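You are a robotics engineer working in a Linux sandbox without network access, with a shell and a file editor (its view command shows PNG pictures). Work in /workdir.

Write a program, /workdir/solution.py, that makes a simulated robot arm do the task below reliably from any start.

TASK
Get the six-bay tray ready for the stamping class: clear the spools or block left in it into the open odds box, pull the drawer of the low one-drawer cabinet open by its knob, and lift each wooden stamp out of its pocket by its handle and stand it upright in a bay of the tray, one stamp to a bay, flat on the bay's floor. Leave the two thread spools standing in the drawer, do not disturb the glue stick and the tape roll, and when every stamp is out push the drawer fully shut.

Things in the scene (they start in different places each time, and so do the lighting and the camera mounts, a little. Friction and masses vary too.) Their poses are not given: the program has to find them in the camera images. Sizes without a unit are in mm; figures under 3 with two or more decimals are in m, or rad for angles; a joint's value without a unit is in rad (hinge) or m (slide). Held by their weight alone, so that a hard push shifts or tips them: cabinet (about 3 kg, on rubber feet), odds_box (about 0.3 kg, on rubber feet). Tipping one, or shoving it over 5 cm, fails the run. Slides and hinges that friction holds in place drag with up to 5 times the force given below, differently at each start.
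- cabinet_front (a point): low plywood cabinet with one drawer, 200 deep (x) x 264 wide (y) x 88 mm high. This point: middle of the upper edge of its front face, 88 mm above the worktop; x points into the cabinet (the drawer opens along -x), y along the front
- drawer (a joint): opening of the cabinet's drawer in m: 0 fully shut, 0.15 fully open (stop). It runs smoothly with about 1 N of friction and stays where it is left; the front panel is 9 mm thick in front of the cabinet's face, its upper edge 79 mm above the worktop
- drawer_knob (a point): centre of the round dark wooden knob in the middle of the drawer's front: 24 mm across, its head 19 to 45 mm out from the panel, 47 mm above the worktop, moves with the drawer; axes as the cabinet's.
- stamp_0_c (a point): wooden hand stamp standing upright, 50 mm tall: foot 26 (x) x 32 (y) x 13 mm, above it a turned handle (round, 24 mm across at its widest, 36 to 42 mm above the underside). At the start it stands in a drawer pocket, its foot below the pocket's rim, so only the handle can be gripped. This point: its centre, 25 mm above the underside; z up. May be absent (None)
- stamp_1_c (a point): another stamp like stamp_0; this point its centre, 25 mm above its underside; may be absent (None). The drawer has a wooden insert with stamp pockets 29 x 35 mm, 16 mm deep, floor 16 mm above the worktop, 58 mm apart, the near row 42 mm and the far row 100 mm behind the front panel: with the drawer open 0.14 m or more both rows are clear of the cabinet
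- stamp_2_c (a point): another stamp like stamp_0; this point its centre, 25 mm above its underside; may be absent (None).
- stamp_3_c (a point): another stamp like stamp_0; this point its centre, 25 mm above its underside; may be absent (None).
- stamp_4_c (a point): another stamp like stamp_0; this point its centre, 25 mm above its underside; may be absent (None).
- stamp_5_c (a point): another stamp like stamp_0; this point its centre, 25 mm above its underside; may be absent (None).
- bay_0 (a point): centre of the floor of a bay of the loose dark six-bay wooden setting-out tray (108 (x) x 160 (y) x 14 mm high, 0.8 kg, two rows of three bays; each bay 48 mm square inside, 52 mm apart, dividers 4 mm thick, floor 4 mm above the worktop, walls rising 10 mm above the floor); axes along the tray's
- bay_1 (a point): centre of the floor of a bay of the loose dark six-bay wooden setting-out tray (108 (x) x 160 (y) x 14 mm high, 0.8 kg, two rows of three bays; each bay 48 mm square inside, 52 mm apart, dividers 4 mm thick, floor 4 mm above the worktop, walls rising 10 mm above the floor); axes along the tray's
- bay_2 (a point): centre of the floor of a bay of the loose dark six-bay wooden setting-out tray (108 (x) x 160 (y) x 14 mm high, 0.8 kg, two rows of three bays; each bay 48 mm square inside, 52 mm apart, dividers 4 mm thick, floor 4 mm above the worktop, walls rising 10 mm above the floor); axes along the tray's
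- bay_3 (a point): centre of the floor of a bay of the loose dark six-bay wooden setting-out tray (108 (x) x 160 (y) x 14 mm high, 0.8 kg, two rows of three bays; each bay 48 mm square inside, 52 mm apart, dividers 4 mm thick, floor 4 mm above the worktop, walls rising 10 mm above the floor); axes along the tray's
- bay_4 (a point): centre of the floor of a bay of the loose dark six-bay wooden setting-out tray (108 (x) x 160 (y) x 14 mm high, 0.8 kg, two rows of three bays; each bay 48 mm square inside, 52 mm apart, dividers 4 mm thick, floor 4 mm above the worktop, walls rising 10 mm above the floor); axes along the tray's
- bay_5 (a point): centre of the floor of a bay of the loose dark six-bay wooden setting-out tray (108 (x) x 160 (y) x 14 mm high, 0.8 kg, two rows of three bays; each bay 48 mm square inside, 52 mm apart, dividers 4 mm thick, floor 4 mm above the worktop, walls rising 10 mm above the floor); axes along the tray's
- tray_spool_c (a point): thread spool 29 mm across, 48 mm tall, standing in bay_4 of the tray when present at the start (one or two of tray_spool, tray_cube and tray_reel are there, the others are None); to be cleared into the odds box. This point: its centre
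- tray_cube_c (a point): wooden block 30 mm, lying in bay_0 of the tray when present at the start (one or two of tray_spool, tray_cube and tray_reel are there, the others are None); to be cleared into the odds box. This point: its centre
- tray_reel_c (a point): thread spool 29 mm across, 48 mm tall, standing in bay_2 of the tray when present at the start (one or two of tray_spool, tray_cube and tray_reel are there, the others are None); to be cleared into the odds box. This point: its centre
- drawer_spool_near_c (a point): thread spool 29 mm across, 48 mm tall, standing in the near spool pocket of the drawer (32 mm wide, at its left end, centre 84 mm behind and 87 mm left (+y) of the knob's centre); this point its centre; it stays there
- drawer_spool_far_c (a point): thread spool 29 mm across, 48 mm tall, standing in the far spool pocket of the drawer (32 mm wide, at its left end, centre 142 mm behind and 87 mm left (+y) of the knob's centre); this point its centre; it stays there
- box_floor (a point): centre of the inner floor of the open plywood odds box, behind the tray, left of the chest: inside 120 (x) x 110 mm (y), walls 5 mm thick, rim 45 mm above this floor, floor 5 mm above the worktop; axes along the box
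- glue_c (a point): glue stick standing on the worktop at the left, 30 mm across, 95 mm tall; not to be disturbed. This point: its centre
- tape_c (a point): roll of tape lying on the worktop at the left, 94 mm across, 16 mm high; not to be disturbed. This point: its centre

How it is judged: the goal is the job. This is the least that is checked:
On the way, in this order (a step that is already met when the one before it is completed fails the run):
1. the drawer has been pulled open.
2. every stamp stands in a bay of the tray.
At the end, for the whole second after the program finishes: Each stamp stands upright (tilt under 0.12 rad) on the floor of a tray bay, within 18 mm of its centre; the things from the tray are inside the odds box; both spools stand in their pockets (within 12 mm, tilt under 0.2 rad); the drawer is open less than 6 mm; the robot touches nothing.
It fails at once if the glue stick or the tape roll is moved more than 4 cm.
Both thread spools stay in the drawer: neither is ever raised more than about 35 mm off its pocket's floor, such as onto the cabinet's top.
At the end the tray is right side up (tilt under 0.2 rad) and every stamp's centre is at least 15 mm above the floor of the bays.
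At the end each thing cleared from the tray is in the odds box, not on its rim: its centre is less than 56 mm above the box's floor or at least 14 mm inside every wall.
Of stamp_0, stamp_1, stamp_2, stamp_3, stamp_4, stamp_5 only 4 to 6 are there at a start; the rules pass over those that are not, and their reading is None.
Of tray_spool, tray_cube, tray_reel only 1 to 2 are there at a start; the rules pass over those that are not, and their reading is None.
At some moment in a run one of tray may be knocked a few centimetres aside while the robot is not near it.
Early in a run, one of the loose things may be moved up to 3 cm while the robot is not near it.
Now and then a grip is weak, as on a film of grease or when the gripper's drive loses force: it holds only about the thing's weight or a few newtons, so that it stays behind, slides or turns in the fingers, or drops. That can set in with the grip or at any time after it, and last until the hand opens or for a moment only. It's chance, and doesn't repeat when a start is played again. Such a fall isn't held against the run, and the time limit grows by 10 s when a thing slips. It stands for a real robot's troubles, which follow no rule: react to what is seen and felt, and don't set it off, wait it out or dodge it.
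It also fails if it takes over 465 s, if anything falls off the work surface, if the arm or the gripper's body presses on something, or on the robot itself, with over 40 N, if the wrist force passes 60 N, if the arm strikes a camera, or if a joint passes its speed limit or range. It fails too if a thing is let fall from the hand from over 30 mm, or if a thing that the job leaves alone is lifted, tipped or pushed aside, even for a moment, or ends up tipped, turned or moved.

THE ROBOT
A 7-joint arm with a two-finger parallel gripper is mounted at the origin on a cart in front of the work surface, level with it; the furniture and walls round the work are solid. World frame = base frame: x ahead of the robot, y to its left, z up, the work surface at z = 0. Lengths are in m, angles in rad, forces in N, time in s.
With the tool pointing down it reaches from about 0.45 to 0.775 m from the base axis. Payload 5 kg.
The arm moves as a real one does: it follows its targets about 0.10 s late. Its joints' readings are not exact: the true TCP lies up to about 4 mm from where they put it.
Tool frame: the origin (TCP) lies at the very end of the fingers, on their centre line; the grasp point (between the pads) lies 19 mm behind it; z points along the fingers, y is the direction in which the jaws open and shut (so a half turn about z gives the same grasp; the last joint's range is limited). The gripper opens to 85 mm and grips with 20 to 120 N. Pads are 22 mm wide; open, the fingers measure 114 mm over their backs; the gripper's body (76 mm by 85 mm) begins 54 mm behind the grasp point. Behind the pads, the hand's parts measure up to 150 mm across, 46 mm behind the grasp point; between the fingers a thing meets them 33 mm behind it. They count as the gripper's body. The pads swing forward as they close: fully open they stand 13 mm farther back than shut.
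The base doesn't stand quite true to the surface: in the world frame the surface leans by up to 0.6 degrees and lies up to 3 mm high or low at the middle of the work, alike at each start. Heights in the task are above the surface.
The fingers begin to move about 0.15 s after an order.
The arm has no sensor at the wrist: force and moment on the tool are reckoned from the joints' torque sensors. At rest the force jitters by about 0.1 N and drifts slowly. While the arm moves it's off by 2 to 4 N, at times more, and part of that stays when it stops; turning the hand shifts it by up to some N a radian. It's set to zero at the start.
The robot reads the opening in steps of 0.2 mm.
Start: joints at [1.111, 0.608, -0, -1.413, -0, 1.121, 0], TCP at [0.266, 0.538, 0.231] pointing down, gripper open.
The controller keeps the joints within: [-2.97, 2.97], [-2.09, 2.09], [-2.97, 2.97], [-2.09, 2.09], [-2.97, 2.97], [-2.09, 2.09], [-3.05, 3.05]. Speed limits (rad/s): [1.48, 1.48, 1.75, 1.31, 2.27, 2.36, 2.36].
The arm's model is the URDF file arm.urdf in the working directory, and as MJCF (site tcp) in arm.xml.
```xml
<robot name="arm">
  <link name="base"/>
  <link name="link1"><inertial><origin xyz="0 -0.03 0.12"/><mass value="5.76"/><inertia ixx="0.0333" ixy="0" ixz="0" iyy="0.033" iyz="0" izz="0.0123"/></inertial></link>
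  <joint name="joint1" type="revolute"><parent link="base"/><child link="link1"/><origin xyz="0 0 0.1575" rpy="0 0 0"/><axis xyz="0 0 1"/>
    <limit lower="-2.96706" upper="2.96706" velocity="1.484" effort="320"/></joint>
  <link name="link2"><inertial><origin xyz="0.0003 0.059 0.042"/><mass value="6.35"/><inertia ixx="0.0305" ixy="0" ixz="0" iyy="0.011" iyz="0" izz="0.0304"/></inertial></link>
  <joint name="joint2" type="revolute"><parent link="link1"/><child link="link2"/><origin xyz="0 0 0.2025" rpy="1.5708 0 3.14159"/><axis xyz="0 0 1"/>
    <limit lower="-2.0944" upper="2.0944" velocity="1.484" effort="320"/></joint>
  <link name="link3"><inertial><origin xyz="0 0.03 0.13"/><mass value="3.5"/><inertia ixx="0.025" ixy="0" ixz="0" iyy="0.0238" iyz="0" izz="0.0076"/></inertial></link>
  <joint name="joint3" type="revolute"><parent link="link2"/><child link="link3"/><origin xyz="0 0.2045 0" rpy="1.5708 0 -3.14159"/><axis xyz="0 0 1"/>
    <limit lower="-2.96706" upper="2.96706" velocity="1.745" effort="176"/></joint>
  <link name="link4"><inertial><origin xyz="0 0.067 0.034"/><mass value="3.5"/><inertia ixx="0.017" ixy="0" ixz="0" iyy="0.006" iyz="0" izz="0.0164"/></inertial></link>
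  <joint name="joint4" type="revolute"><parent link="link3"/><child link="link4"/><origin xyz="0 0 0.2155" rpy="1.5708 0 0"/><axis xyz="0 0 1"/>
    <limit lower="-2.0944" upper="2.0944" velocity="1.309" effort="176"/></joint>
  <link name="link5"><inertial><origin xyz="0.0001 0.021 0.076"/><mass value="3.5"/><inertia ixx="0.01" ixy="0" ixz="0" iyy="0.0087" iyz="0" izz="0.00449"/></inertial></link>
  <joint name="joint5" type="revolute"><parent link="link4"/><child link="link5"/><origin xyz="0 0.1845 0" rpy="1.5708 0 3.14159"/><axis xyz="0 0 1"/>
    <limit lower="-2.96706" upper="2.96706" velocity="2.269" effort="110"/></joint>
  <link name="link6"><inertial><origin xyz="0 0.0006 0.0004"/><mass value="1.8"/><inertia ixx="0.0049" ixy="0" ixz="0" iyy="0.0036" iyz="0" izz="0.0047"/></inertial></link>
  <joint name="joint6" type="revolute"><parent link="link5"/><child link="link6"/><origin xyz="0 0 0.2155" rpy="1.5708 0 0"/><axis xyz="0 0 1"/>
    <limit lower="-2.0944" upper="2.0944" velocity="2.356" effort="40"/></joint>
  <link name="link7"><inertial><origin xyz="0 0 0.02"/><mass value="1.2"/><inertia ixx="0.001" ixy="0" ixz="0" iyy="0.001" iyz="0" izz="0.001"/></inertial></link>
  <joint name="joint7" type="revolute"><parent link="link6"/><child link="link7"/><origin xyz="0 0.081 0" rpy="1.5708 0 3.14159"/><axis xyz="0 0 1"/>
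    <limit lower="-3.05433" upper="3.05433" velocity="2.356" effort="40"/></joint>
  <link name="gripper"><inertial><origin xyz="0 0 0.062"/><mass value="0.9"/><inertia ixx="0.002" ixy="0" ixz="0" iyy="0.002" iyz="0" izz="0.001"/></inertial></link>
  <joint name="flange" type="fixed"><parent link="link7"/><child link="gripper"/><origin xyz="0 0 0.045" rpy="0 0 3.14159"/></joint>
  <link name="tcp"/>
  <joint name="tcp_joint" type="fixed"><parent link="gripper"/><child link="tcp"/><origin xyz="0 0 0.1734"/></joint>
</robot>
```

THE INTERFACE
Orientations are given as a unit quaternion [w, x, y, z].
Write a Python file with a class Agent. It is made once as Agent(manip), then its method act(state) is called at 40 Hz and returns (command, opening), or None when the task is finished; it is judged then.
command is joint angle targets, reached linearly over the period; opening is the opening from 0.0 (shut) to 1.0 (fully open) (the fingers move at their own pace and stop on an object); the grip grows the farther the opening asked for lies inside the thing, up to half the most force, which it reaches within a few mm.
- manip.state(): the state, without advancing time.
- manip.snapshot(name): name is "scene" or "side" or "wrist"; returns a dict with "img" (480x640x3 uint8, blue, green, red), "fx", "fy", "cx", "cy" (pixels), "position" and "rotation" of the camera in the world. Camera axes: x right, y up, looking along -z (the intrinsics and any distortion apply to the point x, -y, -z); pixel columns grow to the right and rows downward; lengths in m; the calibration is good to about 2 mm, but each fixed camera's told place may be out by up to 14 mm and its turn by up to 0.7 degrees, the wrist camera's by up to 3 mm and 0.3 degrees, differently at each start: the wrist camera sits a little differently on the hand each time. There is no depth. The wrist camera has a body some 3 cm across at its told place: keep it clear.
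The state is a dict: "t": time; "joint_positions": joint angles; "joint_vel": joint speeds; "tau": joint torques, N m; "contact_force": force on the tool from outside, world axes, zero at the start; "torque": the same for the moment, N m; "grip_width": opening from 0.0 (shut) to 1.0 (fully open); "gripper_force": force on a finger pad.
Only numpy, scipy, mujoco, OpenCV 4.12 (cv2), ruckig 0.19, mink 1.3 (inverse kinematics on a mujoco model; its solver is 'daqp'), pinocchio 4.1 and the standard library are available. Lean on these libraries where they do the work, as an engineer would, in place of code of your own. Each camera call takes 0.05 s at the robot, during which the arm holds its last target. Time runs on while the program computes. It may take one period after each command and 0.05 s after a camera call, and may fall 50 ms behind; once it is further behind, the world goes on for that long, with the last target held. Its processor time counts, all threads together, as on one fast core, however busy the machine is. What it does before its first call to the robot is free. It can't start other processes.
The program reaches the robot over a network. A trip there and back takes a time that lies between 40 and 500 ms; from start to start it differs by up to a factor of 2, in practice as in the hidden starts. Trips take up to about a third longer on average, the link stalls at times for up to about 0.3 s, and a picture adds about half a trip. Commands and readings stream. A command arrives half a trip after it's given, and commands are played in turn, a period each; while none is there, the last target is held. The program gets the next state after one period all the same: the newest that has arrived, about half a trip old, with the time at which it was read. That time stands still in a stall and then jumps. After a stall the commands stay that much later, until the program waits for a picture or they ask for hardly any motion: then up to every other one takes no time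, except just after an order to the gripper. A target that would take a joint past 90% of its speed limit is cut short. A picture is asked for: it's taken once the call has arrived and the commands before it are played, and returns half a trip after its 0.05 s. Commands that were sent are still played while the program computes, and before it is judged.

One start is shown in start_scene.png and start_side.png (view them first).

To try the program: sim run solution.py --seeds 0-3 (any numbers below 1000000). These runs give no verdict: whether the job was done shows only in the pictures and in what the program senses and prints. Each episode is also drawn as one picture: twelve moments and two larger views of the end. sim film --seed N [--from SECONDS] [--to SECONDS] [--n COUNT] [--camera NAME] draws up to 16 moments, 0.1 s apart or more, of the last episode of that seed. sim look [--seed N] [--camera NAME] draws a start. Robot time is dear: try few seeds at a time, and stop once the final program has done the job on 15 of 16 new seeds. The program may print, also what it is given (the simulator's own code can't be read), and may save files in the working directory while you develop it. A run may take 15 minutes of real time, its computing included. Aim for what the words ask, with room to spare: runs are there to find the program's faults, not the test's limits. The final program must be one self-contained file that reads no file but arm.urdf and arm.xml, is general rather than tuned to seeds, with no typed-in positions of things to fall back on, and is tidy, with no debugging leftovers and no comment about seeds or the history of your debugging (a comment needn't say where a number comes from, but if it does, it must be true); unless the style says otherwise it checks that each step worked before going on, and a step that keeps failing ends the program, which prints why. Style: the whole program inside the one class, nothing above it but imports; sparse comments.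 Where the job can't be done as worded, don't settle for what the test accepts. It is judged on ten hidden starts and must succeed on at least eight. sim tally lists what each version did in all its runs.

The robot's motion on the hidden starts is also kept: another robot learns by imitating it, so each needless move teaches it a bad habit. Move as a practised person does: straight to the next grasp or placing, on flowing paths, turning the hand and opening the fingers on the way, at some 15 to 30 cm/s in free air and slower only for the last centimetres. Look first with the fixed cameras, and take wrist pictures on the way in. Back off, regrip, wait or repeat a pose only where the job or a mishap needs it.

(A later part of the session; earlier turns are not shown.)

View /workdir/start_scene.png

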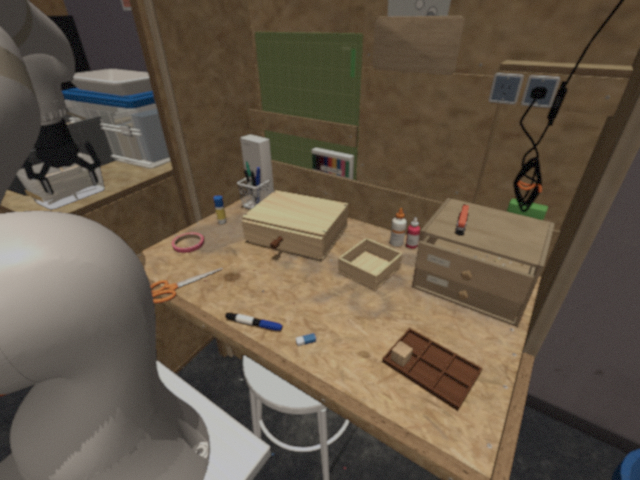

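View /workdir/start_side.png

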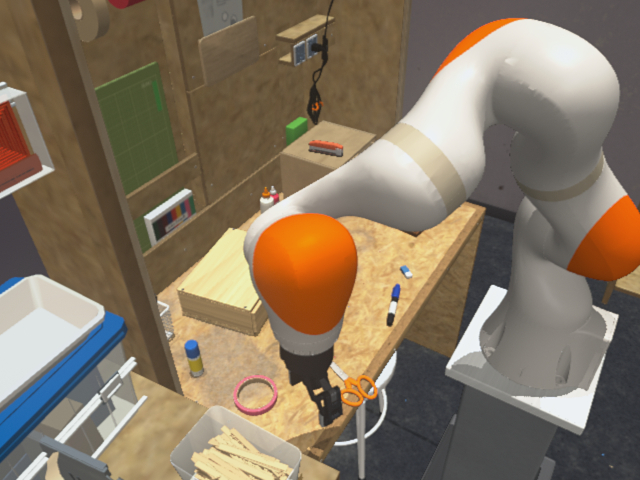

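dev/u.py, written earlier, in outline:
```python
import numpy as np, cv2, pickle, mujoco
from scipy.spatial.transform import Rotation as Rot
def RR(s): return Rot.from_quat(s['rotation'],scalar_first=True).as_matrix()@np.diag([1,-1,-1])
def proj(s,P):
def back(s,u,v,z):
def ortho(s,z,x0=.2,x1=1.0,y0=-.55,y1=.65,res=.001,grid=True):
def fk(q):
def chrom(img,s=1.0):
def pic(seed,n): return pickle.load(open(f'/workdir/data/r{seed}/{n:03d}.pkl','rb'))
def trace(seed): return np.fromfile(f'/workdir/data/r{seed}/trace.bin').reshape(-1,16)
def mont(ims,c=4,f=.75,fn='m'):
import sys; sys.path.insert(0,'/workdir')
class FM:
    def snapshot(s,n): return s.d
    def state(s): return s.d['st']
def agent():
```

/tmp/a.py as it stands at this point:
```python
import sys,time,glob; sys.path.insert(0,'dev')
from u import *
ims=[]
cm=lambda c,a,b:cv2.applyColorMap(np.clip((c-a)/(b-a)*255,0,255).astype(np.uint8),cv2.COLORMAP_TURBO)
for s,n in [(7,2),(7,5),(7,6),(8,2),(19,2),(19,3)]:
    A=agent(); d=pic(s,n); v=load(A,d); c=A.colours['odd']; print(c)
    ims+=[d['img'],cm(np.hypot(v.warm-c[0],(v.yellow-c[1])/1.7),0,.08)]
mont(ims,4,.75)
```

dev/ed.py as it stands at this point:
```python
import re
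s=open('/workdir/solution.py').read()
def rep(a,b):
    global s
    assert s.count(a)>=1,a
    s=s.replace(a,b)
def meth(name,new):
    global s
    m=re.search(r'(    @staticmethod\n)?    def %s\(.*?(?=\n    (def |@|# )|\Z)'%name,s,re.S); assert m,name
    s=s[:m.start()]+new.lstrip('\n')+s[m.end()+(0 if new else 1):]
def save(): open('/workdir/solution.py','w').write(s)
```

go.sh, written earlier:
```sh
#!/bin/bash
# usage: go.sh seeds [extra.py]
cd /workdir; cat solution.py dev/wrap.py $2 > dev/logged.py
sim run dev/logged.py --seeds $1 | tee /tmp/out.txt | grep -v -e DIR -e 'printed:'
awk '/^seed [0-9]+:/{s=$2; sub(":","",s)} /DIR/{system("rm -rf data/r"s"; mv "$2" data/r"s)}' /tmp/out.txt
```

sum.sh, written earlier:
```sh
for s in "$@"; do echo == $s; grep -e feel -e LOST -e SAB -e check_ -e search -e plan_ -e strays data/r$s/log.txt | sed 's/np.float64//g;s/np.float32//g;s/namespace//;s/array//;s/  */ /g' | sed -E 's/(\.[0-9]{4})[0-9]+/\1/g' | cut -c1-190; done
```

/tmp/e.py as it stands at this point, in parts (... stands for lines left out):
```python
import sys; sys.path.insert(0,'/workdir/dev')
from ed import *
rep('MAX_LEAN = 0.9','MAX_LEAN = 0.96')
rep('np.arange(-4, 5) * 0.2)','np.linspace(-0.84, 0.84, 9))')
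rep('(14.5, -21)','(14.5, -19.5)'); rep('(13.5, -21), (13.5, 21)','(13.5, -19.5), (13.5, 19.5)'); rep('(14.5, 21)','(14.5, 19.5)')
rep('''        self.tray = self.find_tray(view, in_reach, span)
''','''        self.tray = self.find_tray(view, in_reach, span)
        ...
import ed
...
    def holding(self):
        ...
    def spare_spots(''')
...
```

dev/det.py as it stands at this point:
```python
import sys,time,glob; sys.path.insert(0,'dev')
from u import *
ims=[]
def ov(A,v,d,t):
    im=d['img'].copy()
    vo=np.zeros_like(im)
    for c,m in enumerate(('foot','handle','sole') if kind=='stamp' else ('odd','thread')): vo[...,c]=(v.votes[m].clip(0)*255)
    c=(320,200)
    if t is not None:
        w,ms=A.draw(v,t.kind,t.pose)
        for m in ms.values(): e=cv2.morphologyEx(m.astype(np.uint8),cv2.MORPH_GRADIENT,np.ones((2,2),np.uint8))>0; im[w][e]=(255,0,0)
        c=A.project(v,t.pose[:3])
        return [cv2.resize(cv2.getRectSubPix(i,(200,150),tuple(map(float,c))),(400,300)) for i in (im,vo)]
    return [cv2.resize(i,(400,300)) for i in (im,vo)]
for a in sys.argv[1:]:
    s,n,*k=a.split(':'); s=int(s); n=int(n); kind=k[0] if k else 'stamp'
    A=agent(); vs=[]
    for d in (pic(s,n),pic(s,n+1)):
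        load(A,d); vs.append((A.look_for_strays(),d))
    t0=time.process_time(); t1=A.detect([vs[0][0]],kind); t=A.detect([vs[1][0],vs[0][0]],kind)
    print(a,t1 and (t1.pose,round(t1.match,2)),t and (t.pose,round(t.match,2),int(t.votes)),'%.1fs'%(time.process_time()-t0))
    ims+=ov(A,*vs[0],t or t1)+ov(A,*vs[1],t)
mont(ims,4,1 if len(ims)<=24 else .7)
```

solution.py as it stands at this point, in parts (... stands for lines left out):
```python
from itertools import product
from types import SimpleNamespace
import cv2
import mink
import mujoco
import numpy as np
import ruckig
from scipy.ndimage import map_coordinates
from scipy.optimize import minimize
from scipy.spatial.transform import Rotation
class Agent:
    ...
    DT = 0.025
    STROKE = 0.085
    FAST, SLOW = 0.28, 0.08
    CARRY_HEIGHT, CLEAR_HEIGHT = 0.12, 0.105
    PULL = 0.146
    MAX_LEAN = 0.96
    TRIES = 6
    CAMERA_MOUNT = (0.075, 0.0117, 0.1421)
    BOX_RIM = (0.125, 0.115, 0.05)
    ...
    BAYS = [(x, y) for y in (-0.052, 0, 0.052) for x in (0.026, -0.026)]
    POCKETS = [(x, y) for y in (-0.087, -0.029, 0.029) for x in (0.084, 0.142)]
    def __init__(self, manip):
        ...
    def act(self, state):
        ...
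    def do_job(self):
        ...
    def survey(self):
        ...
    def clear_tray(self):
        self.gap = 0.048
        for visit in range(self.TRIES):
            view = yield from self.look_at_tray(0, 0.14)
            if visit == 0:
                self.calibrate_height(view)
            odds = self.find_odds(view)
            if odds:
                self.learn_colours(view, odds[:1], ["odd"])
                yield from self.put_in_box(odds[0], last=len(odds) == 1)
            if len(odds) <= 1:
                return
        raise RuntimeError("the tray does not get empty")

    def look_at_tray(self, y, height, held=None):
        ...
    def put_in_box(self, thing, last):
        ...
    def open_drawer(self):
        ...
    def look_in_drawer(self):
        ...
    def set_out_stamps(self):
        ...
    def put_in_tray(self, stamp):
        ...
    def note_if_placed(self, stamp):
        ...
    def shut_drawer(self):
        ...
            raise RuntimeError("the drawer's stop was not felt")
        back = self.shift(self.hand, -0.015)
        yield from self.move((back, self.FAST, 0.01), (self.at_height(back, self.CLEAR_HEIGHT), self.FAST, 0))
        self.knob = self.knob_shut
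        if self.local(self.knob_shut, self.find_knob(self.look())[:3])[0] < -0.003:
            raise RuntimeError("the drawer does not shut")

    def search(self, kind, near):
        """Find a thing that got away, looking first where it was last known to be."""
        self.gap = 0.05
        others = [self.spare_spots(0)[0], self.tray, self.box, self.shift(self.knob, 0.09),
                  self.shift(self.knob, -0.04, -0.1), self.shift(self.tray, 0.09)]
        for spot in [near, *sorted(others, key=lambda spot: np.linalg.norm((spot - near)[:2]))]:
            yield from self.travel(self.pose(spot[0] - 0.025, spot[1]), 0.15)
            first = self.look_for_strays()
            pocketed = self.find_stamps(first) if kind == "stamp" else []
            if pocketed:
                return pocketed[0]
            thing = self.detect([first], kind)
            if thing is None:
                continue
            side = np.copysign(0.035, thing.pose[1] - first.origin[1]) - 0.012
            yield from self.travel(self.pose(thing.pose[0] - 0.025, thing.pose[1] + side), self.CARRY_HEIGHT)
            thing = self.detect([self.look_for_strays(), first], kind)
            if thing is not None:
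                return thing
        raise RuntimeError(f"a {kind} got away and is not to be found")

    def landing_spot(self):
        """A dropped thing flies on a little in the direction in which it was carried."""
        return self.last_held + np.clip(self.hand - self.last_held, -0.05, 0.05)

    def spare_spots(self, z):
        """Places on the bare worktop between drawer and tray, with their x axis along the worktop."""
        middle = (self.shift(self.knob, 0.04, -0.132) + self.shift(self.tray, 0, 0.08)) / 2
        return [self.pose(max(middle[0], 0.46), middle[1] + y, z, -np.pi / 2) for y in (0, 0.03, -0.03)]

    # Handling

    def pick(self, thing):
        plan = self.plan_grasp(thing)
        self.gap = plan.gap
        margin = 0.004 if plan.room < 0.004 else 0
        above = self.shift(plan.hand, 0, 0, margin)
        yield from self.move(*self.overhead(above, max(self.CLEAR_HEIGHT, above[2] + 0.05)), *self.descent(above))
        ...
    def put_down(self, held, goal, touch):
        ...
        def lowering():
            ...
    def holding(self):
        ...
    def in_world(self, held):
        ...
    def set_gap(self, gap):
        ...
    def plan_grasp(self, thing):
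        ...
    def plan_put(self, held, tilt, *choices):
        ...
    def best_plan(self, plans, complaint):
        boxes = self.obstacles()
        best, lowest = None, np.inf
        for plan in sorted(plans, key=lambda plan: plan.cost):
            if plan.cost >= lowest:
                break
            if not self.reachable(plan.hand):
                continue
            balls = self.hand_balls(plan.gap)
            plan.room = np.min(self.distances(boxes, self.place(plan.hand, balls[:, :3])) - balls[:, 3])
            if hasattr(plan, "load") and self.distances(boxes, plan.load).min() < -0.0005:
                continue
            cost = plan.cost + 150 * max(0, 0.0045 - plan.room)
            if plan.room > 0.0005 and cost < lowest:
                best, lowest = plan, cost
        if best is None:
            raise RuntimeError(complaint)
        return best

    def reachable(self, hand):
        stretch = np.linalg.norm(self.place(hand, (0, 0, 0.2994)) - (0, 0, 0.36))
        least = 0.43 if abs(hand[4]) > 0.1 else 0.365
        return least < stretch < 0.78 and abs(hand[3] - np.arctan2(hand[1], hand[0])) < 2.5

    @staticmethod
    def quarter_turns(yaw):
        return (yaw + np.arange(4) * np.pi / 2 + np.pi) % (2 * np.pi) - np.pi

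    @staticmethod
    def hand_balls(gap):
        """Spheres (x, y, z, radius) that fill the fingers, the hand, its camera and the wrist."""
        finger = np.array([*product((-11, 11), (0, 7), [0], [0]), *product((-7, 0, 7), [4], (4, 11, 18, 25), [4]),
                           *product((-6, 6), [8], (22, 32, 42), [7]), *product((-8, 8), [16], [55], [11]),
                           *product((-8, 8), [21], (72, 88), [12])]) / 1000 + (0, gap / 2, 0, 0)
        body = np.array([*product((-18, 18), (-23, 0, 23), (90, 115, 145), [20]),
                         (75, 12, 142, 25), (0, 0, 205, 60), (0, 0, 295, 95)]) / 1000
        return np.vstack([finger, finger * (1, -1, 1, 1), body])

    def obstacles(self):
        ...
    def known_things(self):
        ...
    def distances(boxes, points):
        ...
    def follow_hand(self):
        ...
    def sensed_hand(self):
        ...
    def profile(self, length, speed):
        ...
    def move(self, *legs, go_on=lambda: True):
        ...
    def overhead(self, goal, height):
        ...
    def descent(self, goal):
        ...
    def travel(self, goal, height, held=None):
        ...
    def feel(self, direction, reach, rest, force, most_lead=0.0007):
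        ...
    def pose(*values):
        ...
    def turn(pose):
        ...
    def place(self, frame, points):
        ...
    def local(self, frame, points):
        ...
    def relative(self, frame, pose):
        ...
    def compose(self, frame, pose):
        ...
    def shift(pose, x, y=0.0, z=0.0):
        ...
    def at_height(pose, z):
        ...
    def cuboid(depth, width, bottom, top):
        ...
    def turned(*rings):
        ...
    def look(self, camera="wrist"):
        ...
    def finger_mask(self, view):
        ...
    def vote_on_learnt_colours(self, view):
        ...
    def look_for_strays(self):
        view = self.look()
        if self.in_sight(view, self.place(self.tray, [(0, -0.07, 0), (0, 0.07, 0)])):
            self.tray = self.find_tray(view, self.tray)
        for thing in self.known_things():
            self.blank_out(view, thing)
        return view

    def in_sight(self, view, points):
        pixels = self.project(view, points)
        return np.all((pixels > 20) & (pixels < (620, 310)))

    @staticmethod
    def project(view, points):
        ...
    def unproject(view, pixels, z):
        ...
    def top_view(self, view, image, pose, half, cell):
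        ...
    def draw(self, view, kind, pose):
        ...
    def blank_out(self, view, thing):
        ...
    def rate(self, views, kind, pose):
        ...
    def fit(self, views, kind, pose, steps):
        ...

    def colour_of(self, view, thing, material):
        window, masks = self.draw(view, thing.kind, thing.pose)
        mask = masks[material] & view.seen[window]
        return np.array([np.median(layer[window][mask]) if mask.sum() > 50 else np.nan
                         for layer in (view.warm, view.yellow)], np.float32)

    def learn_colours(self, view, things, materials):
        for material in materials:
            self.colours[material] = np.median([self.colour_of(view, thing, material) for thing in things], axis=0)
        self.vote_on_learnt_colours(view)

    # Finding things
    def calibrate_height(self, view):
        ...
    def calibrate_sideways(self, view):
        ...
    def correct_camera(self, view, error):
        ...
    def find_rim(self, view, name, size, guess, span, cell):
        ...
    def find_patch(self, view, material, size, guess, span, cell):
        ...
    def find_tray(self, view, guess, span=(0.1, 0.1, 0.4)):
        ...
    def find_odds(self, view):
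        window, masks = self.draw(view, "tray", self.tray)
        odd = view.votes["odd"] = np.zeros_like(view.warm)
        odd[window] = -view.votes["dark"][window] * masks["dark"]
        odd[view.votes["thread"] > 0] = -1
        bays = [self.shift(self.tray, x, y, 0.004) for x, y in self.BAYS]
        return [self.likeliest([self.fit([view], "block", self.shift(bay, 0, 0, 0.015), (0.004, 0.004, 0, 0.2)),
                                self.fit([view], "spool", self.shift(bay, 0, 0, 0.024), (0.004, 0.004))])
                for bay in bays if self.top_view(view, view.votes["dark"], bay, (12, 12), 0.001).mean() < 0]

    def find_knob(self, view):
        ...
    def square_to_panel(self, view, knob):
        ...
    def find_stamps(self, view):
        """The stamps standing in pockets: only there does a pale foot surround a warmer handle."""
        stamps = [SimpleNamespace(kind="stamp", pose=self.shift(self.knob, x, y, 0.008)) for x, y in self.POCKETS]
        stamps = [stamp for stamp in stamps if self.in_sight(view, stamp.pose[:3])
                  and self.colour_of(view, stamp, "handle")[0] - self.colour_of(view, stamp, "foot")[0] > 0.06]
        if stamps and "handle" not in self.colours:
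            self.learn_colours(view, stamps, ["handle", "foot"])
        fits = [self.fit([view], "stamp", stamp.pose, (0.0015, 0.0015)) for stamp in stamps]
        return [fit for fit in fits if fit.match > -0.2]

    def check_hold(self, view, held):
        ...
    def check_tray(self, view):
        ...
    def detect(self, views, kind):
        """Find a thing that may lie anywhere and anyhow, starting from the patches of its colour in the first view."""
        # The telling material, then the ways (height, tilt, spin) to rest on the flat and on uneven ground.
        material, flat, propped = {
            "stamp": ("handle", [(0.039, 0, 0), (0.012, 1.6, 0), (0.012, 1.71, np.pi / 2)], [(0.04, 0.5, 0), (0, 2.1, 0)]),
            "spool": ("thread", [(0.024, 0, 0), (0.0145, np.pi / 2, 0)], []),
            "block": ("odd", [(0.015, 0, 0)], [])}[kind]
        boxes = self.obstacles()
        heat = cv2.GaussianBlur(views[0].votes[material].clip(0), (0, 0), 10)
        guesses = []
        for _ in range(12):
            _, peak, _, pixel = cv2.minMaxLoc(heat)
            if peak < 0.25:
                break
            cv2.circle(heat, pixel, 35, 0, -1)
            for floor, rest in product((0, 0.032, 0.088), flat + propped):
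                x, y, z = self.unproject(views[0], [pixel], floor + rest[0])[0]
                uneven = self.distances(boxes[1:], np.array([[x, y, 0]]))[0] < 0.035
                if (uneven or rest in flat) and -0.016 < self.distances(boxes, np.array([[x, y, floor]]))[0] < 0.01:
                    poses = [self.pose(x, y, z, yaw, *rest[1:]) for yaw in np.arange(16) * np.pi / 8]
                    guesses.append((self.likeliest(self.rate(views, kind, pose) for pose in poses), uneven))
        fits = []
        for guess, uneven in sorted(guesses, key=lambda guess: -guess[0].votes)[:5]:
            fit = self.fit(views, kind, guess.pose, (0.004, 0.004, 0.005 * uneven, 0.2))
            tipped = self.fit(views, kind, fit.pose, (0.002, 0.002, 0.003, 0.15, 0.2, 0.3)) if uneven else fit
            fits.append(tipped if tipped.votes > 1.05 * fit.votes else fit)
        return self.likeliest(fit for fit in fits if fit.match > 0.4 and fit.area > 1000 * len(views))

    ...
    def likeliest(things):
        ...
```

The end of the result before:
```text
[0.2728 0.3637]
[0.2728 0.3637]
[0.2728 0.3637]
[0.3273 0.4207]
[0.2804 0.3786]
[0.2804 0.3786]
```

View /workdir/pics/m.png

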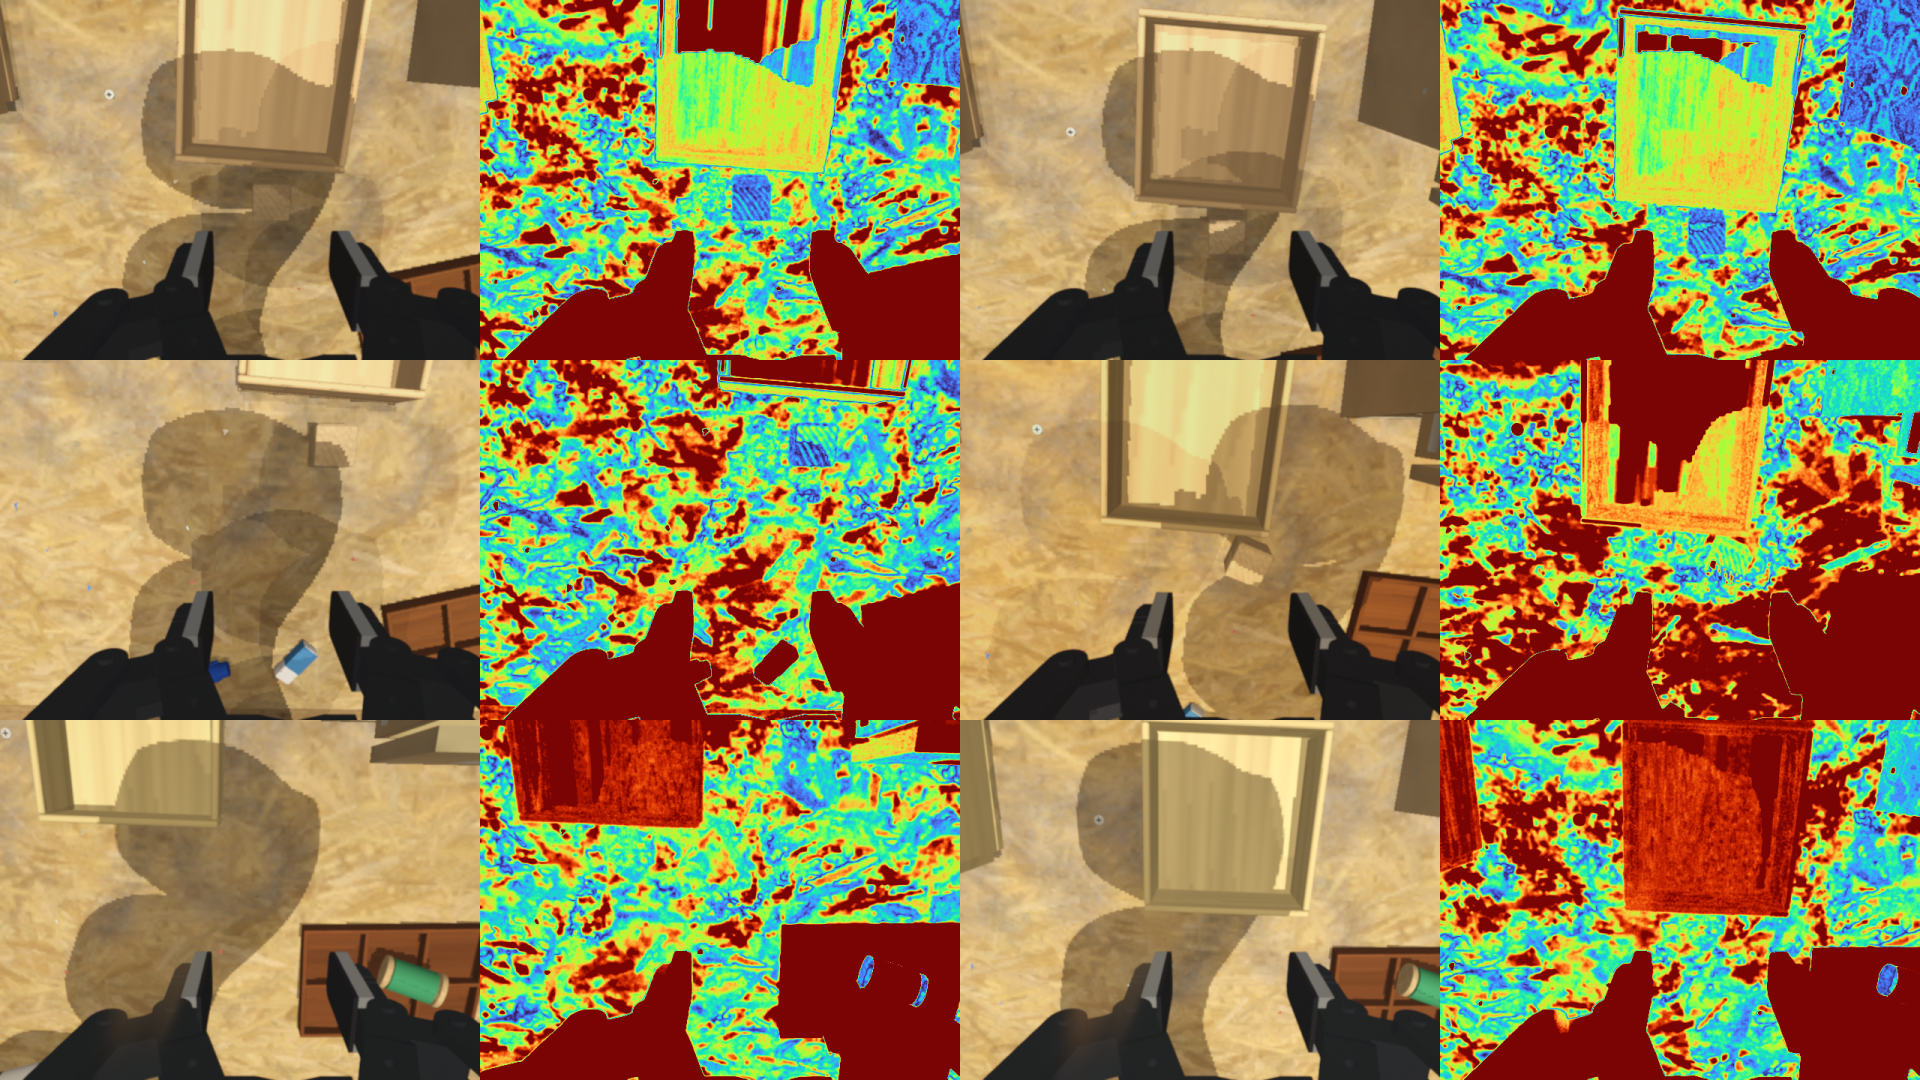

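```bash
cd /workdir; cat > /tmp/a.py <<'E'
import sys,time,glob; sys.path.insert(0,'dev')
from u import *
def blk(A,views,c):
    out=[]
    for yaw in np.arange(12)*np.pi/24:
        fr=A.pose(*c,.032,yaw); sc=0
        for v in views:
            lay=np.dstack([np.log(v.image[...,1]+8)/.06,v.warm/.02,v.yellow/.03])
            top=A.top_view(v,lay,fr,(150,150),.001); ok=A.top_view(v,(v.seen&(abs(v.warm-A.colours['odd'][0])<.09)).astype(np.float32),fr,(150,150),.001)
            ok=cv2.blur(ok,(25,25))
            for ax,line in enumerate([(25,1),(1,25)]):
                st=cv2.blur(np.clip(np.roll(top,1,ax)-np.roll(top,-1,ax),-1,1),line)
                e=np.sqrt(np.linalg.norm(st,axis=2).clip(0,1))
                sc=sc+ok*(np.roll(e,15,ax)+np.roll(e,-15,ax)+np.roll(e,14,ax)+np.roll(e,-14,ax))/8/len(views)
        for k in range(3):
            _,p,_,at=cv2.minMaxLoc(sc); out.append((p,*A.shift(fr,*(np.array(at[::-1])-150)*.001)[[0,1,3]])); cv2.circle(sc,at,20,0,-1)
    out=np.array(sorted(out,reverse=True)); o=[r for r in out if np.hypot(*(r-out[0])[1:3])>.012][0]
    return out[0],o
for s,ns in [(7,[2]),(7,[5]),(7,[6]),(7,[2,5]),(7,[2,6]),(7,[5,6]),(7,[2,5,6]),(7,[2,6,7]),(8,[2]),(19,[2]),(19,[2,3]),(19,[2,3,4]),(19,[11,12]),(19,[13,14]),(14,[8,9])]:
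    A=agent(); vs=[load(A,pic(s,n)) for n in ns]; t=time.process_time(); print(s,ns,*blk(A,vs,(.55,-.13)),round(time.process_time()-t,2))
E
python /tmp/a.py
```

```text
7 [2] [ 0.978  0.56  -0.097  0.   ] [ 0.9627  0.4424 -0.0663  0.3927] 0.14
7 [5] [ 0.9984  0.56   -0.097   0.    ] [ 0.9848  0.4587 -0.0719  0.5236] 0.18
7 [6] [ 1.     0.56  -0.097  0.   ] [ 0.9366  0.505  -0.035   0.    ] 0.18
7 [2, 5] [ 0.9882  0.56   -0.097   0.    ] [ 0.9082  0.6812 -0.1755  1.4399] 0.3
7 [2, 6] [ 0.989  0.56  -0.097  0.   ] [ 0.8536  0.574  -0.0626  1.4399] 0.32
7 [5, 6] [ 0.9992  0.56   -0.097   0.    ] [ 0.8704  0.5315 -0.0909  1.309 ] 0.3
7 [2, 5, 6] [ 0.9921  0.56   -0.097   0.    ] [ 0.8415  0.5732 -0.0685  1.4399] 0.45
7 [2, 6, 7] [ 0.9623  0.56   -0.097   0.    ] [ 0.8349  0.5772 -0.071   1.309 ] 0.47
8 [2] [ 0.9861  0.5392 -0.1353  1.1781] [0.96   0.5525 0.0119 1.4399] 0.14
19 [2] [0.9527 0.4901 0.0201 1.4399] [ 0.9383  0.6156 -0.1447  1.4399] 0.15
19 [2, 3] [0.8722 0.5648 0.0052 1.4399] [ 0.8631  0.5569 -0.0656  1.309 ] 0.31
19 [2, 3, 4] [ 0.7888  0.5539 -0.214   0.6545] [ 0.781   0.5605 -0.1913  0.6545] 0.46
19 [11, 12] [ 0.8561  0.5188 -0.1521  1.4399] [ 0.8456  0.4969 -0.1459  1.1781] 0.32
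19 [13, 14] [ 0.8881  0.505  -0.03    0.    ] [0.8519 0.4625 0.0342 1.309 ] 0.38
14 [8, 9] [ 0.8882  0.531  -0.266   0.    ] [ 0.8532  0.412  -0.124   0.1309] 0.3
```

```bash
cd /workdir; cat > /tmp/e.py <<'E'
import sys; sys.path.insert(0,'/workdir/dev')
from ed import *
meth('look_for_strays','')
meth('search','''
    def search(self, kind, near):
        """Find a thing that got away, looking first where it was last known to be."""
        self.gap = 0.05
        others = [self.spare_spots(0)[0], self.tray, self.box, self.shift(self.knob, 0.09),
                  self.shift(self.knob, -0.04, -0.1), self.shift(self.tray, 0.1), self.shift(self.tray, -0.07, 0.12)]
        for spot in [near, *sorted(others, key=lambda spot: np.linalg.norm((spot - near)[:2]))]:
            first = yield from self.look_for(kind, self.pose(spot[0] - 0.045, spot[1], 0.15))
            if kind == "stamp" and (pocketed := self.find_stamps(first)):
                return pocketed[0]
            thing = self.detect([first], kind)
            if thing or kind == "block":
                x, y = thing.pose[:2] if thing else spot[:2]
                aside = np.copysign(0.04, y - first.origin[1]) - self.CAMERA_MOUNT[1]
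                views = [(yield from self.look_for(kind, self.pose(x - 0.035, y + aside, self.CARRY_HEIGHT))), first]
                thing = self.detect(views, kind) or (kind == "block" and self.find_block(views, spot))
                if thing:
                    return thing
        raise RuntimeError(f"a {kind} got away and is not to be found")

    def look_for(self, kind, viewpoint):
        boxes = self.obstacles()
        while self.room(boxes, viewpoint, self.gap) < 0.015 and viewpoint[2] < 0.25:
            viewpoint = self.shift(viewpoint, -0.01, 0, 0.005)
        yield from self.travel(viewpoint, viewpoint[2])
        view = self.look()
        if self.in_sight(view, self.place(self.tray, [(0, -0.07, 0), (0, 0.07, 0)])):
            self.tray = self.find_tray(view, self.tray)
        self.vote_on_odds(view, elsewhere=0.5 if kind == "spool" else 0)
        for thing in self.known_things():
            self.blank_out(view, thing)
        return view
''')
rep('''                self.learn_colours(view, odds[:1], ["odd"])
''','')
rep('''        window, masks = self.draw(view, "tray", self.tray)
        odd = view.votes["odd"] = np.zeros_like(view.warm)
        odd[window] = -view.votes["dark"][window] * masks["dark"]
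        odd[view.votes["thread"] > 0] = -1
''','''        self.vote_on_odds(view, elsewhere=0)
''')
rep('''    def in_sight(''','''    def vote_on_odds(self, view, elsewhere):
        """The bare wood of the block and the spools stands out only against the tray."""
        window, masks = self.draw(view, "tray", self.tray)
        odd = view.votes["odd"] = np.float32(elsewhere) * view.seen
        odd[window][masks["dark"]] = -view.votes["dark"][window][masks["dark"]]
        odd[view.votes["thread"] > 0] = -1

    def in_sight(''')
meth('learn_colours','')
rep('''        if stamps and "handle" not in self.colours:
            self.learn_colours(view, stamps, ["handle", "foot"])
''','''        if stamps and not self.colours:
            self.colours = {material: np.median([self.colour_of(view, stamp, material) for stamp in stamps], axis=0)
                            for material in ("handle", "foot")}
            self.vote_on_learnt_colours(view)
''')
rep('''                uneven = self.distances(boxes[1:], np.array([[x, y, 0]]))[0] < 0.035
                if (uneven or rest in flat) and -0.016 < self.distances(boxes, np.array([[x, y, floor]]))[0] < 0.01:
''','''                below = np.array([[x, y, floor]])
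                uneven = self.distances(boxes[boxes[:, 5] > 0], below)[0] < 0.035
                supported = self.distances(boxes[boxes[:, 5] == floor], below)[0] < 0.01
                if supported and self.distances(boxes, below)[0] > -0.016 and (uneven or rest in flat):
''')
rep('''            fits.append(tipped if tipped.votes > 1.05 * fit.votes else fit)
        return self.likeliest(fit for fit in fits if fit.match > 0.4 and fit.area > 1000 * len(views))
''','''            fit = tipped if tipped.votes > 1.05 * fit.votes else fit
            if fit.match > 0.4 and fit.area > 1000 * len(views) and abs(fit.pose[2] - guess.pose[2]) < 0.025:
                fits.append(fit)
        return self.likeliest(fits)

    def find_block(self, views, spot):
        """Off the tray, the block shows only by the four straight edges of its top, which agree between views."""
        layers = [np.dstack([np.log(view.image[..., 1] + 8) / 0.06, view.warm / 0.02, view.yellow / 0.03,
                             view.votes["dark"] < 0]) for view in views]
        best, found = 0.92, None
        for yaw in np.arange(12) * np.pi / 24:
            frame, score = self.pose(*spot[:2], 0.032, yaw), 0
            for view, layer in zip(views, layers):
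                top = self.top_view(view, layer, frame, (100, 130), 0.001)
                pale = cv2.blur(top[..., 3], (25, 25))
                for axis, line in enumerate([(25, 1), (1, 25)]):
                    step = cv2.blur(np.clip(np.roll(top, 1, axis) - np.roll(top, -1, axis), -1, 1), line)
                    edge = np.sqrt(np.linalg.norm(step[..., :3], axis=2).clip(0, 1))
                    score += pale * np.mean([np.roll(edge, d, axis) for d in (-15, -14, 14, 15)], axis=0) / len(views)
            _, peak, _, (column, row) = cv2.minMaxLoc(score)
            if peak > best:
                pose = self.shift(frame, (row - 100) * 0.001, (column - 130) * 0.001, -0.015)
                best, found = peak, SimpleNamespace(kind="block", pose=pose)
        return found
''')
rep('''            balls = self.hand_balls(plan.gap)
            plan.room = np.min(self.distances(boxes, self.place(plan.hand, balls[:, :3])) - balls[:, 3])
''','''            plan.room = self.room(boxes, plan.hand, plan.gap)
''')
rep('''    @staticmethod
    def hand_balls(gap):
        """Spheres (x, y, z, radius) that fill the fingers, the hand, its camera and the wrist."""''','''    def room(self, boxes, hand, gap):
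        """The clearance of the fingers, the hand, its camera and the wrist, taken as spheres (x, y, z, radius)."""''')
rep('''        return np.vstack([finger, finger * (1, -1, 1, 1), body])
''','''        balls = np.vstack([finger, finger * (1, -1, 1, 1), body])
        return np.min(self.distances(boxes, self.place(hand, balls[:, :3])) - balls[:, 3])
''')
save()
E
python /tmp/e.py
sed -i "s/load(A,d); vs.append((A.look_for_strays(),d))/v=load(A,d); A.vote_on_odds(v,.5*(kind=='spool')); [A.blank_out(v,t) for t in A.known_things()]; vs.append((v,d))/" dev/det.py; sed -i 's/-e strays/-e look_for/' dev/sum.sh
(cat dev/sab.py; echo "KINDS=('stamp','spool','block'); NMAX=5; WHEN=[(.7,1.5),(.45,1.9)]") > /tmp/sab1.py
time dev/go.sh 7,8,6 /tmp/sab1.py; bash dev/sum.sh 7 8 6 | grep -v -e 'hold \[ *-\?0\. ' -e ' 0.037 ,' | cut -c1-170
```

```text
seed 7: ran (165.71 s, 8.32 s of it while the program computed)
  peaks (forces smoothed over 0.04 s; joint_speed as a share of its limit): {'wrist_N': 25.17, 'joint_speed': 0.58}
    Done: 1 in the odds box, 5 stamps in the tray, drawer shut.
seed 8: ran (155.52 s, 5.46 s of it while the program computed)
  peaks (forces smoothed over 0.04 s; joint_speed as a share of its limit): {'wrist_N': 13.2, 'joint_speed': 0.52}
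    Done: 1 in the odds box, 4 stamps in the tray, drawer shut.
seed 6: stopped at 39.29 s: the force at the wrist passed 60 N (39.29 s, 0.98 s of it while the program computed)
  peaks (forces smoothed over 0.04 s; joint_speed as a share of its limit): {'wrist_N': 60.08, 'joint_speed': 0.55}
seed 6 drawn, picture: /workdir/pics/film_42_6.png
seed 7 drawn, picture: /workdir/pics/film_42_7.png
seed 8 drawn, picture: /workdir/pics/film_42_8.png
3 run
== 7
4.59 plan_grasp (hand=([ 0.4003, -0.2219, 0.019 , 0.2433, 0. , 0. ]), width=(0.0300), gap=(0.048), grip=0.0285, can_stand=False, cost=(1.4671), room=(0.0049))
6.31 SABOTAGE in 1.175
8.23 travel ('LOST', 0.0, 33.9)
9.06 pic 2 wrist look_for
10.22 pic 3 wrist look_for
10.68 search (kind='block', pose=([ 0.5673, -0.1509, 0.017 , 1.0472, 0. , 0. ]))
10.68 plan_grasp (hand=([ 0.5673, -0.1509, 0.009 , 1.0472, 0. , 0. ]), width=(0.03), gap=(0.048), grip=0.0285, can_stand=False, cost=(1.2970), room=(0.0056))
15.79 plan_put [ 0.6334 -0.0908 0.014 -0.08 0. 0. ]
26.27 SABOTAGE in 1.6
28.68 travel ('LOST', 0.0, 21.8)
29.59 pic 7 wrist look_for
31.27 pic 8 wrist look_for
31.79 search (kind='stamp', pose=([ 0.4611, -0.1485, 0.0412, 0.0736, 0. , 0. ]), votes=(4715.4042), area=np.int64(6576), match=(0.8467))
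31.79 plan_grasp (hand=([ 0.4611, -0.1485, 0.0232, 0.0736, 0. , 0. ]), width=(0.0239), gap=(0.0419), grip=0.0216, can_stand=np.True_, cost=(-1.2489), room=(0.0094))
37.19 check_tray (6, 0, [])
37.19 plan_put [ 0.4255 -0.2935 0.025 0.2427 0. 0. ]
39.08 feel (True, ([ 0.4255, -0.2935, 0.025 ]), array([-4.5855, 5.034 , 24.8524]), 12.4)
42.95 SABOTAGE in 1.075
44.92 travel ('LOST', 0.0, 27.0)
45.89 pic 11 wrist look_for
47.86 pic 12 wrist look_for
48.34 search (kind='stamp', pose=([0.4707, 0.1023, 0.0119, 1.793 , 1.71 , 1.5708]), votes=(4003.9226), area=np.int64(7486), match=(0.6899))
48.34 plan_grasp (hand=([ 0.4777, 0.0714, 0.0083, -1.3486, 0. , 0. ]), width=(0.0260), gap=(0.0440), grip=0.0245, can_stand=False, cost=(1.3422), room=(0.0036))
53.89 feel (False, ([0.4777, 0.0714, 0.0084]), array([-3.7458, 0.7227, 2.1333]), 0.0)
54.24 plan_put [ 0.46 -0.0016 0.0121 1.5708 0.1392 0. ]
61.79 pic 13 wrist look_for
63.42 pic 14 wrist look_for
63.92 search (kind='stamp', pose=([ 0.4601, -0.0347, 0.012 , 4.7011, 1.71 , 1.5708]), votes=(5469.5629), area=np.int64(7999), match=(0.9498))
63.92 plan_grasp (hand=([ 0.4601, -0.0292, 0.0121, 1.5595, -0.84 , 0. ]), width=(0.0239), gap=(0.0419), grip=0.0216, can_stand=np.True_, cost=(0.4039), room=(0.0039))
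71.24 feel (False, ([ 0.4601, -0.0292, 0.0121]), array([-0.3354, -0.1408, 1.2206]), 0.0)
76.08 check_hold [-0.0037 -0. 0.004 0. -0.87 -1.5708]
76.08 check_tray (5, 0, [[-0.3, -0.6]])
76.08 plan_put [ 0.4004 -0.192 0.0376 -1.3279 0.87 0. ]
82.53 feel (True, ([ 0.4004, -0.192 , 0.0346]), array([-2.5073, -2.9968, 3.5539]), 9.8)
87.87 SABOTAGE in 1.025
89.72 travel ('LOST', 0.0, 21.8)
90.59 pic 16 wrist look_for
91.98 pic 17 wrist look_for
92.56 search (kind='stamp', pose=([0.5283, 0.0646, 0.039 , 0.056 , 0. , 0. ]), votes=(4679.7607), area=np.int64(6504), match=(0.8411))
92.56 plan_grasp (hand=([0.5283, 0.0646, 0.021 , 0.056 , 0. , 0. ]), width=(0.024), gap=(0.0419), grip=0.0216, can_stand=np.True_, cost=(-1.2516), room=(0.0168))
97.70 check_tray (4, 0, [[-0.5, -0.6], [3.3, 2.6]])
97.70 plan_put [ 0.3752 -0.306 0.025 0.2424 0. 0. ]
99.20 feel (True, ([ 0.3752, -0.306 , 0.025 ]), array([-2.2823, 0.2348, 12.3908]), 12.1)
103.34 SABOTAGE in 0.575
104.97 travel ('LOST', 0.0, 21.6)
105.78 pic 19 wrist look_for
107.72 pic 20 wrist look_for
109.62 pic 21 wrist look_for
111.22 pic 22 wrist look_for
111.72 search (kind='stamp', pose=([ 0.563 , 0.2841, 0.042 , 0.5643, 1.4242, -0.8188]), votes=(6639.8765), area=np.int64(11035), match=(0.8790))
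111.72 plan_grasp (hand=([0.5363, 0.2672, 0.0373, 0.5643, 0. , 0. ]), width=(0.0408), gap=(0.0498), grip=0.0245, can_stand=False, cost=(1.8146), room=(0.0053))
114.62 plan_put [ 0.46 -0.0005 0.0246 -1.5708 0.1466 0. ]
121.55 pic 23 wrist look_for
123.10 pic 24 wrist look_for
123.53 search (kind='stamp', pose=([ 0.4725, -0.0306, 0.012 , 4.8123, 1.71 , 1.5708]), votes=(5310.2717), area=np.int64(7985), match=(0.9107))
123.53 plan_grasp (hand=([ 0.472 , -0.0252, 0.0121, -1.4709, 0.84 , 0. ]), width=(0.024), gap=(0.0419), grip=0.0216, can_stand=np.True_, cost=(0.3906), room=(0.0039))
130.72 feel (False, ([ 0.472 , -0.0252, 0.0121]), array([-3.7147, -3.3332, -1.1375]), 0.0)
136.31 check_hold [0.0037 0. 0.0013 0. 0.87 1.535 ]
136.31 check_tray (3, 0, [[-0.5, -1.5], [3.5, 1.6], [-0.6, -0.6]])
136.31 plan_put [ 0.3502 -0.2069 0.0393 1.8508 -0.87 0. ]
143.54 feel (True, ([ 0.3502, -0.2069, 0.0354]), array([-1.4608, -0.0073, 3.6923]), 9.7)
153.12 check_tray (2, 0, [[-0.1, -1.5], [3.5, 2.0], [-0.3, -0.6], [1.4, 0.3]])
153.12 plan_put [ 0.4127 -0.2435 0.025 0.241 0. 0. ]
154.93 feel (True, ([ 0.4127, -0.2435, 0.025 ]), array([-0.6826, 1.3422, 9.2559]), 11.9)
156.95 check_tray (1, 0, [[-0.4, -1.5], [3.3, 0.6], [-0.6, -0.9], [1.1, -1.0], [-2.0, -1.2]])
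162.93 feel (True, ([0.5732, 0.2379, 0.032 ]), array([-9.0052, 3.4564, 6.2902]), 4.7)
== 8
5.28 plan_grasp (hand=([ 0.4405, -0.258 , 0.019 , -0.2306, 0. , 0. ]), width=(0.0300), gap=(0.0480), grip=0.0285, can_stand=False, cost=(1.4742), room=(0.0049))
7.05 SABOTAGE in 1.05
8.97 travel ('LOST', 0.0, 33.0)
9.86 pic 2 wrist look_for
11.23 pic 3 wrist look_for
11.97 search (kind='block', pose=([ 0.5208, -0.1645, 0.017 , 0.1309, 0. , 0. ]))
11.97 plan_grasp (hand=([ 0.5208, -0.1645, 0.009 , 0.1309, 0. , 0. ]), width=(0.03), gap=(0.048), grip=0.0285, can_stand=False, cost=(1.1596), room=(0.0090))
15.94 plan_put [ 0.611 -0.089 0.014 -0.08 0. 0. ]
26.60 SABOTAGE in 0.45
28.29 travel ('LOST', 0.0, 21.6)
29.08 pic 7 wrist look_for
29.68 search (kind='stamp', pose=([0.5299, 0.1304, 0.055 , 0.128 , 0. , 0. ]), votes=(2532.6512), area=np.int64(3953), match=(0.5273))
35.01 check_tray (6, 0, [])
35.01 plan_put [ 0.5084 -0.3342 0.025 -0.1224 0. 0. ]
37.11 feel (True, ([ 0.5084, -0.3342, 0.025 ]), array([-1.3081, 0.0618, 6.7916]), 11.8)
40.84 SABOTAGE in 1.825
43.63 travel ('LOST', 0.0, 27.6)
44.46 pic 9 wrist look_for
46.28 pic 10 wrist look_for
48.12 pic 11 wrist look_for
48.83 search (kind='stamp', pose=([ 0.4619, -0.2118, 0.0162, 2.9112, 1.8731, -0.0399]), votes=(6446.7175), area=np.int64(9755), match=(0.6959))
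48.83 plan_grasp (hand=([ 0.4917, -0.2188, 0.0177, -0.2303, 0. , 0. ]), width=(0.0330), gap=(0.0510), grip=0.0245, can_stand=False, cost=(1.1745), room=(0.0037))
54.28 feel (False, ([ 0.4917, -0.2188, 0.0177]), array([1.3258, 3.6916, 0.1603]), 0.0)
54.69 plan_put [ 0.4942 -0.0294 0.01 1.5708 0.3023 0. ]
62.00 pic 12 wrist look_for
63.74 pic 13 wrist look_for
64.51 search (kind='stamp', pose=([ 0.4927, -0.0606, 0.012 , 4.6461, 1.6 , 0. ]), votes=(4807.7197), area=np.int64(8374), match=(0.7648))
64.51 plan_grasp (hand=([ 0.4931, -0.0552, 0.0121, 1.5045, -0.84 , 0. ]), width=(0.0239), gap=(0.0419), grip=0.0216, can_stand=np.True_, cost=(0.3656), room=(0.0039))
72.64 feel (False, ([ 0.4931, -0.0552, 0.0121]), array([ 5.1816, -5.9532, -4.4168]), 0.0)
78.05 check_hold [-0.0038 -0. 0.004 0. -0.76 -3.1416]
78.05 check_tray (5, 0, [[-1.4, -1.7]])
78.05 plan_put [ 0.4565 -0.3274 0.0375 1.4495 0.76 0. ]
82.79 feel (True, ([ 0.4565, -0.3274, 0.0375]), array([ 3.0347, -3.4415, 4.3294]), 9.5)
88.03 SABOTAGE in 0.525
89.74 travel ('LOST', 0.0, 21.6)
90.76 pic 15 wrist look_for
92.92 pic 16 wrist look_for
93.61 search (kind='stamp', pose=([ 0.6001, 0.2193, 0.0435, 0.733 , 1.3319, -1.1032]), votes=(4214.1707), area=np.int64(9429), match=(0.7006))
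93.61 plan_grasp (hand=([0.577 , 0.1985, 0.0359, 0.733 , 0. , 0. ]), width=(0.0376), gap=(0.0556), grip=0.0245, can_stand=False, cost=(1.5699), room=(0.0034))
99.73 feel (False, ([0.577 , 0.1985, 0.036 ]), array([ 0.4439, -3.2251, 1.1788]), 0.0)
100.09 plan_put [ 0.4946 -0.0268 0.0242 -1.5708 0.2389 0. ]
107.59 pic 17 wrist look_for
109.28 pic 18 wrist look_for
110.02 search (kind='stamp', pose=([ 0.4908, -0.0598, 0.012 , 4.705 , 1.6 , 0. ]), votes=(4813.8093), area=np.int64(8305), match=(0.7424))
110.02 plan_grasp (hand=([ 0.4909, -0.0543, 0.0121, 1.5634, -0.84 , 0. ]), width=(0.024), gap=(0.0419), grip=0.0216, can_stand=np.True_, cost=(0.3745), room=(0.0039))
118.67 feel (False, ([ 0.4909, -0.0543, 0.0121]), array([ 5.0023, -7.3879, -3.1756]), 0.0)
124.34 check_hold [-0.0037 0. 0.004 0. -0.76 -3.1416]
124.34 check_tray (4, 0, [[-1.2, -2.6], [-2.2, -4.1]])
124.34 plan_put [ 0.5136 -0.282 0.0375 1.4479 0.76 0. ]
129.10 feel (True, ([ 0.5136, -0.282 , 0.0375]), array([ 3.6919, -4.5458, 4.4703]), 9.7)
134.31 SABOTAGE in 1.175
135.59 travel ('LOST', 0.0, 21.6)
136.28 pic 20 wrist look_for
137.16 search (kind='stamp', pose=([0.5723, 0.2548, 0.055 , 0.128 , 0. , 0. ]), votes=(2405.0524), area=np.int64(3282), match=(0.7230))
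142.57 check_tray (3, 0, [[-1.1, -2.5], [-2.2, -3.9], [-0.7, -4.0]])
142.57 plan_put [ 0.462 -0.2758 0.025 -0.1234 -0. 0. ]
144.24 feel (True, ([ 0.462 , -0.2758, 0.025 ]), array([-0.8192, -1.5575, 3.5333]), 11.8)
146.20 check_tray (2, 0, [[-1.5, -3.0], [-2.3, -4.6], [-0.9, -4.9], [-2.0, -1.3]])
152.47 feel (True, ([0.554 , 0.2231, 0.032 ]), array([-10.7876, 3.9097, 2.4019]), 4.6)
== 6
4.90 plan_grasp (hand=([ 0.4328, -0.3396, 0.02 , -0.1524, 0. , 0. ]), width=(0.0290), gap=(0.047), grip=0.0275, can_stand=False, cost=(1.1427), room=(0.006))
6.69 SABOTAGE in 1.425
8.90 travel ('LOST', 0.0, 32.8)
9.68 pic 2 wrist look_for
11.17 pic 3 wrist look_for
11.66 search (kind='spool', pose=([ 0.5646, -0.1609, 0.0165, -0.6949, 1.4232, 0.256 ]), votes=(7478.6000), area=np.int64(9557), match=(0.4775))
11.66 plan_grasp (hand=([ 0.5667, -0.1626, 0.0089, -0.6949, -0.21 , 0. ]), width=(0.0289), gap=(0.0469), grip=0.0275, can_stand=False, cost=(1.6642), room=(0.0065))
16.99 plan_put [ 0.6763 -0.1062 0.0149 0.08 0. 0. ]
21.23 plan_grasp (hand=([ 0.4517, -0.2009, 0.019 , -0.1582, 0. , 0. ]), width=(0.03), gap=(0.048), grip=0.0285, can_stand=False, cost=(1.4608), room=(0.0049))
23.16 SABOTAGE in 1.125
24.92 travel ('LOST', 0.0, 34.3)
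25.62 pic 6 wrist look_for
26.88 pic 7 wrist look_for
27.42 search (kind='block', pose=([ 0.5556, -0.2288, 0.017 , 0.2618, 0. , 0. ]))
27.42 plan_grasp (hand=([ 0.5556, -0.2288, 0.009 , -2.8798, 0. , 0. ]), width=(0.0299), gap=(0.0479), grip=0.0285, can_stand=False, cost=(1.5719), room=(0.0050))
31.94 travel ('LOST', 0.0, 28.5)
35.14 pic 8 wrist look_for
36.33 pic 9 wrist look_for
37.03 search (kind='block', pose=([ 0.5019, -0.1185, 0.017 , 0.7854, 0. , 0. ]))
37.03 plan_grasp (hand=([ 0.5019, -0.1185, 0.009 , 0.7854, 0. , 0. ]), width=(0.03), gap=(0.048), grip=0.0285, can_stand=False, cost=(1.2578), room=(0.0090))

real	6m44.865s
user	0m0.106s
sys	0m0.030s
```

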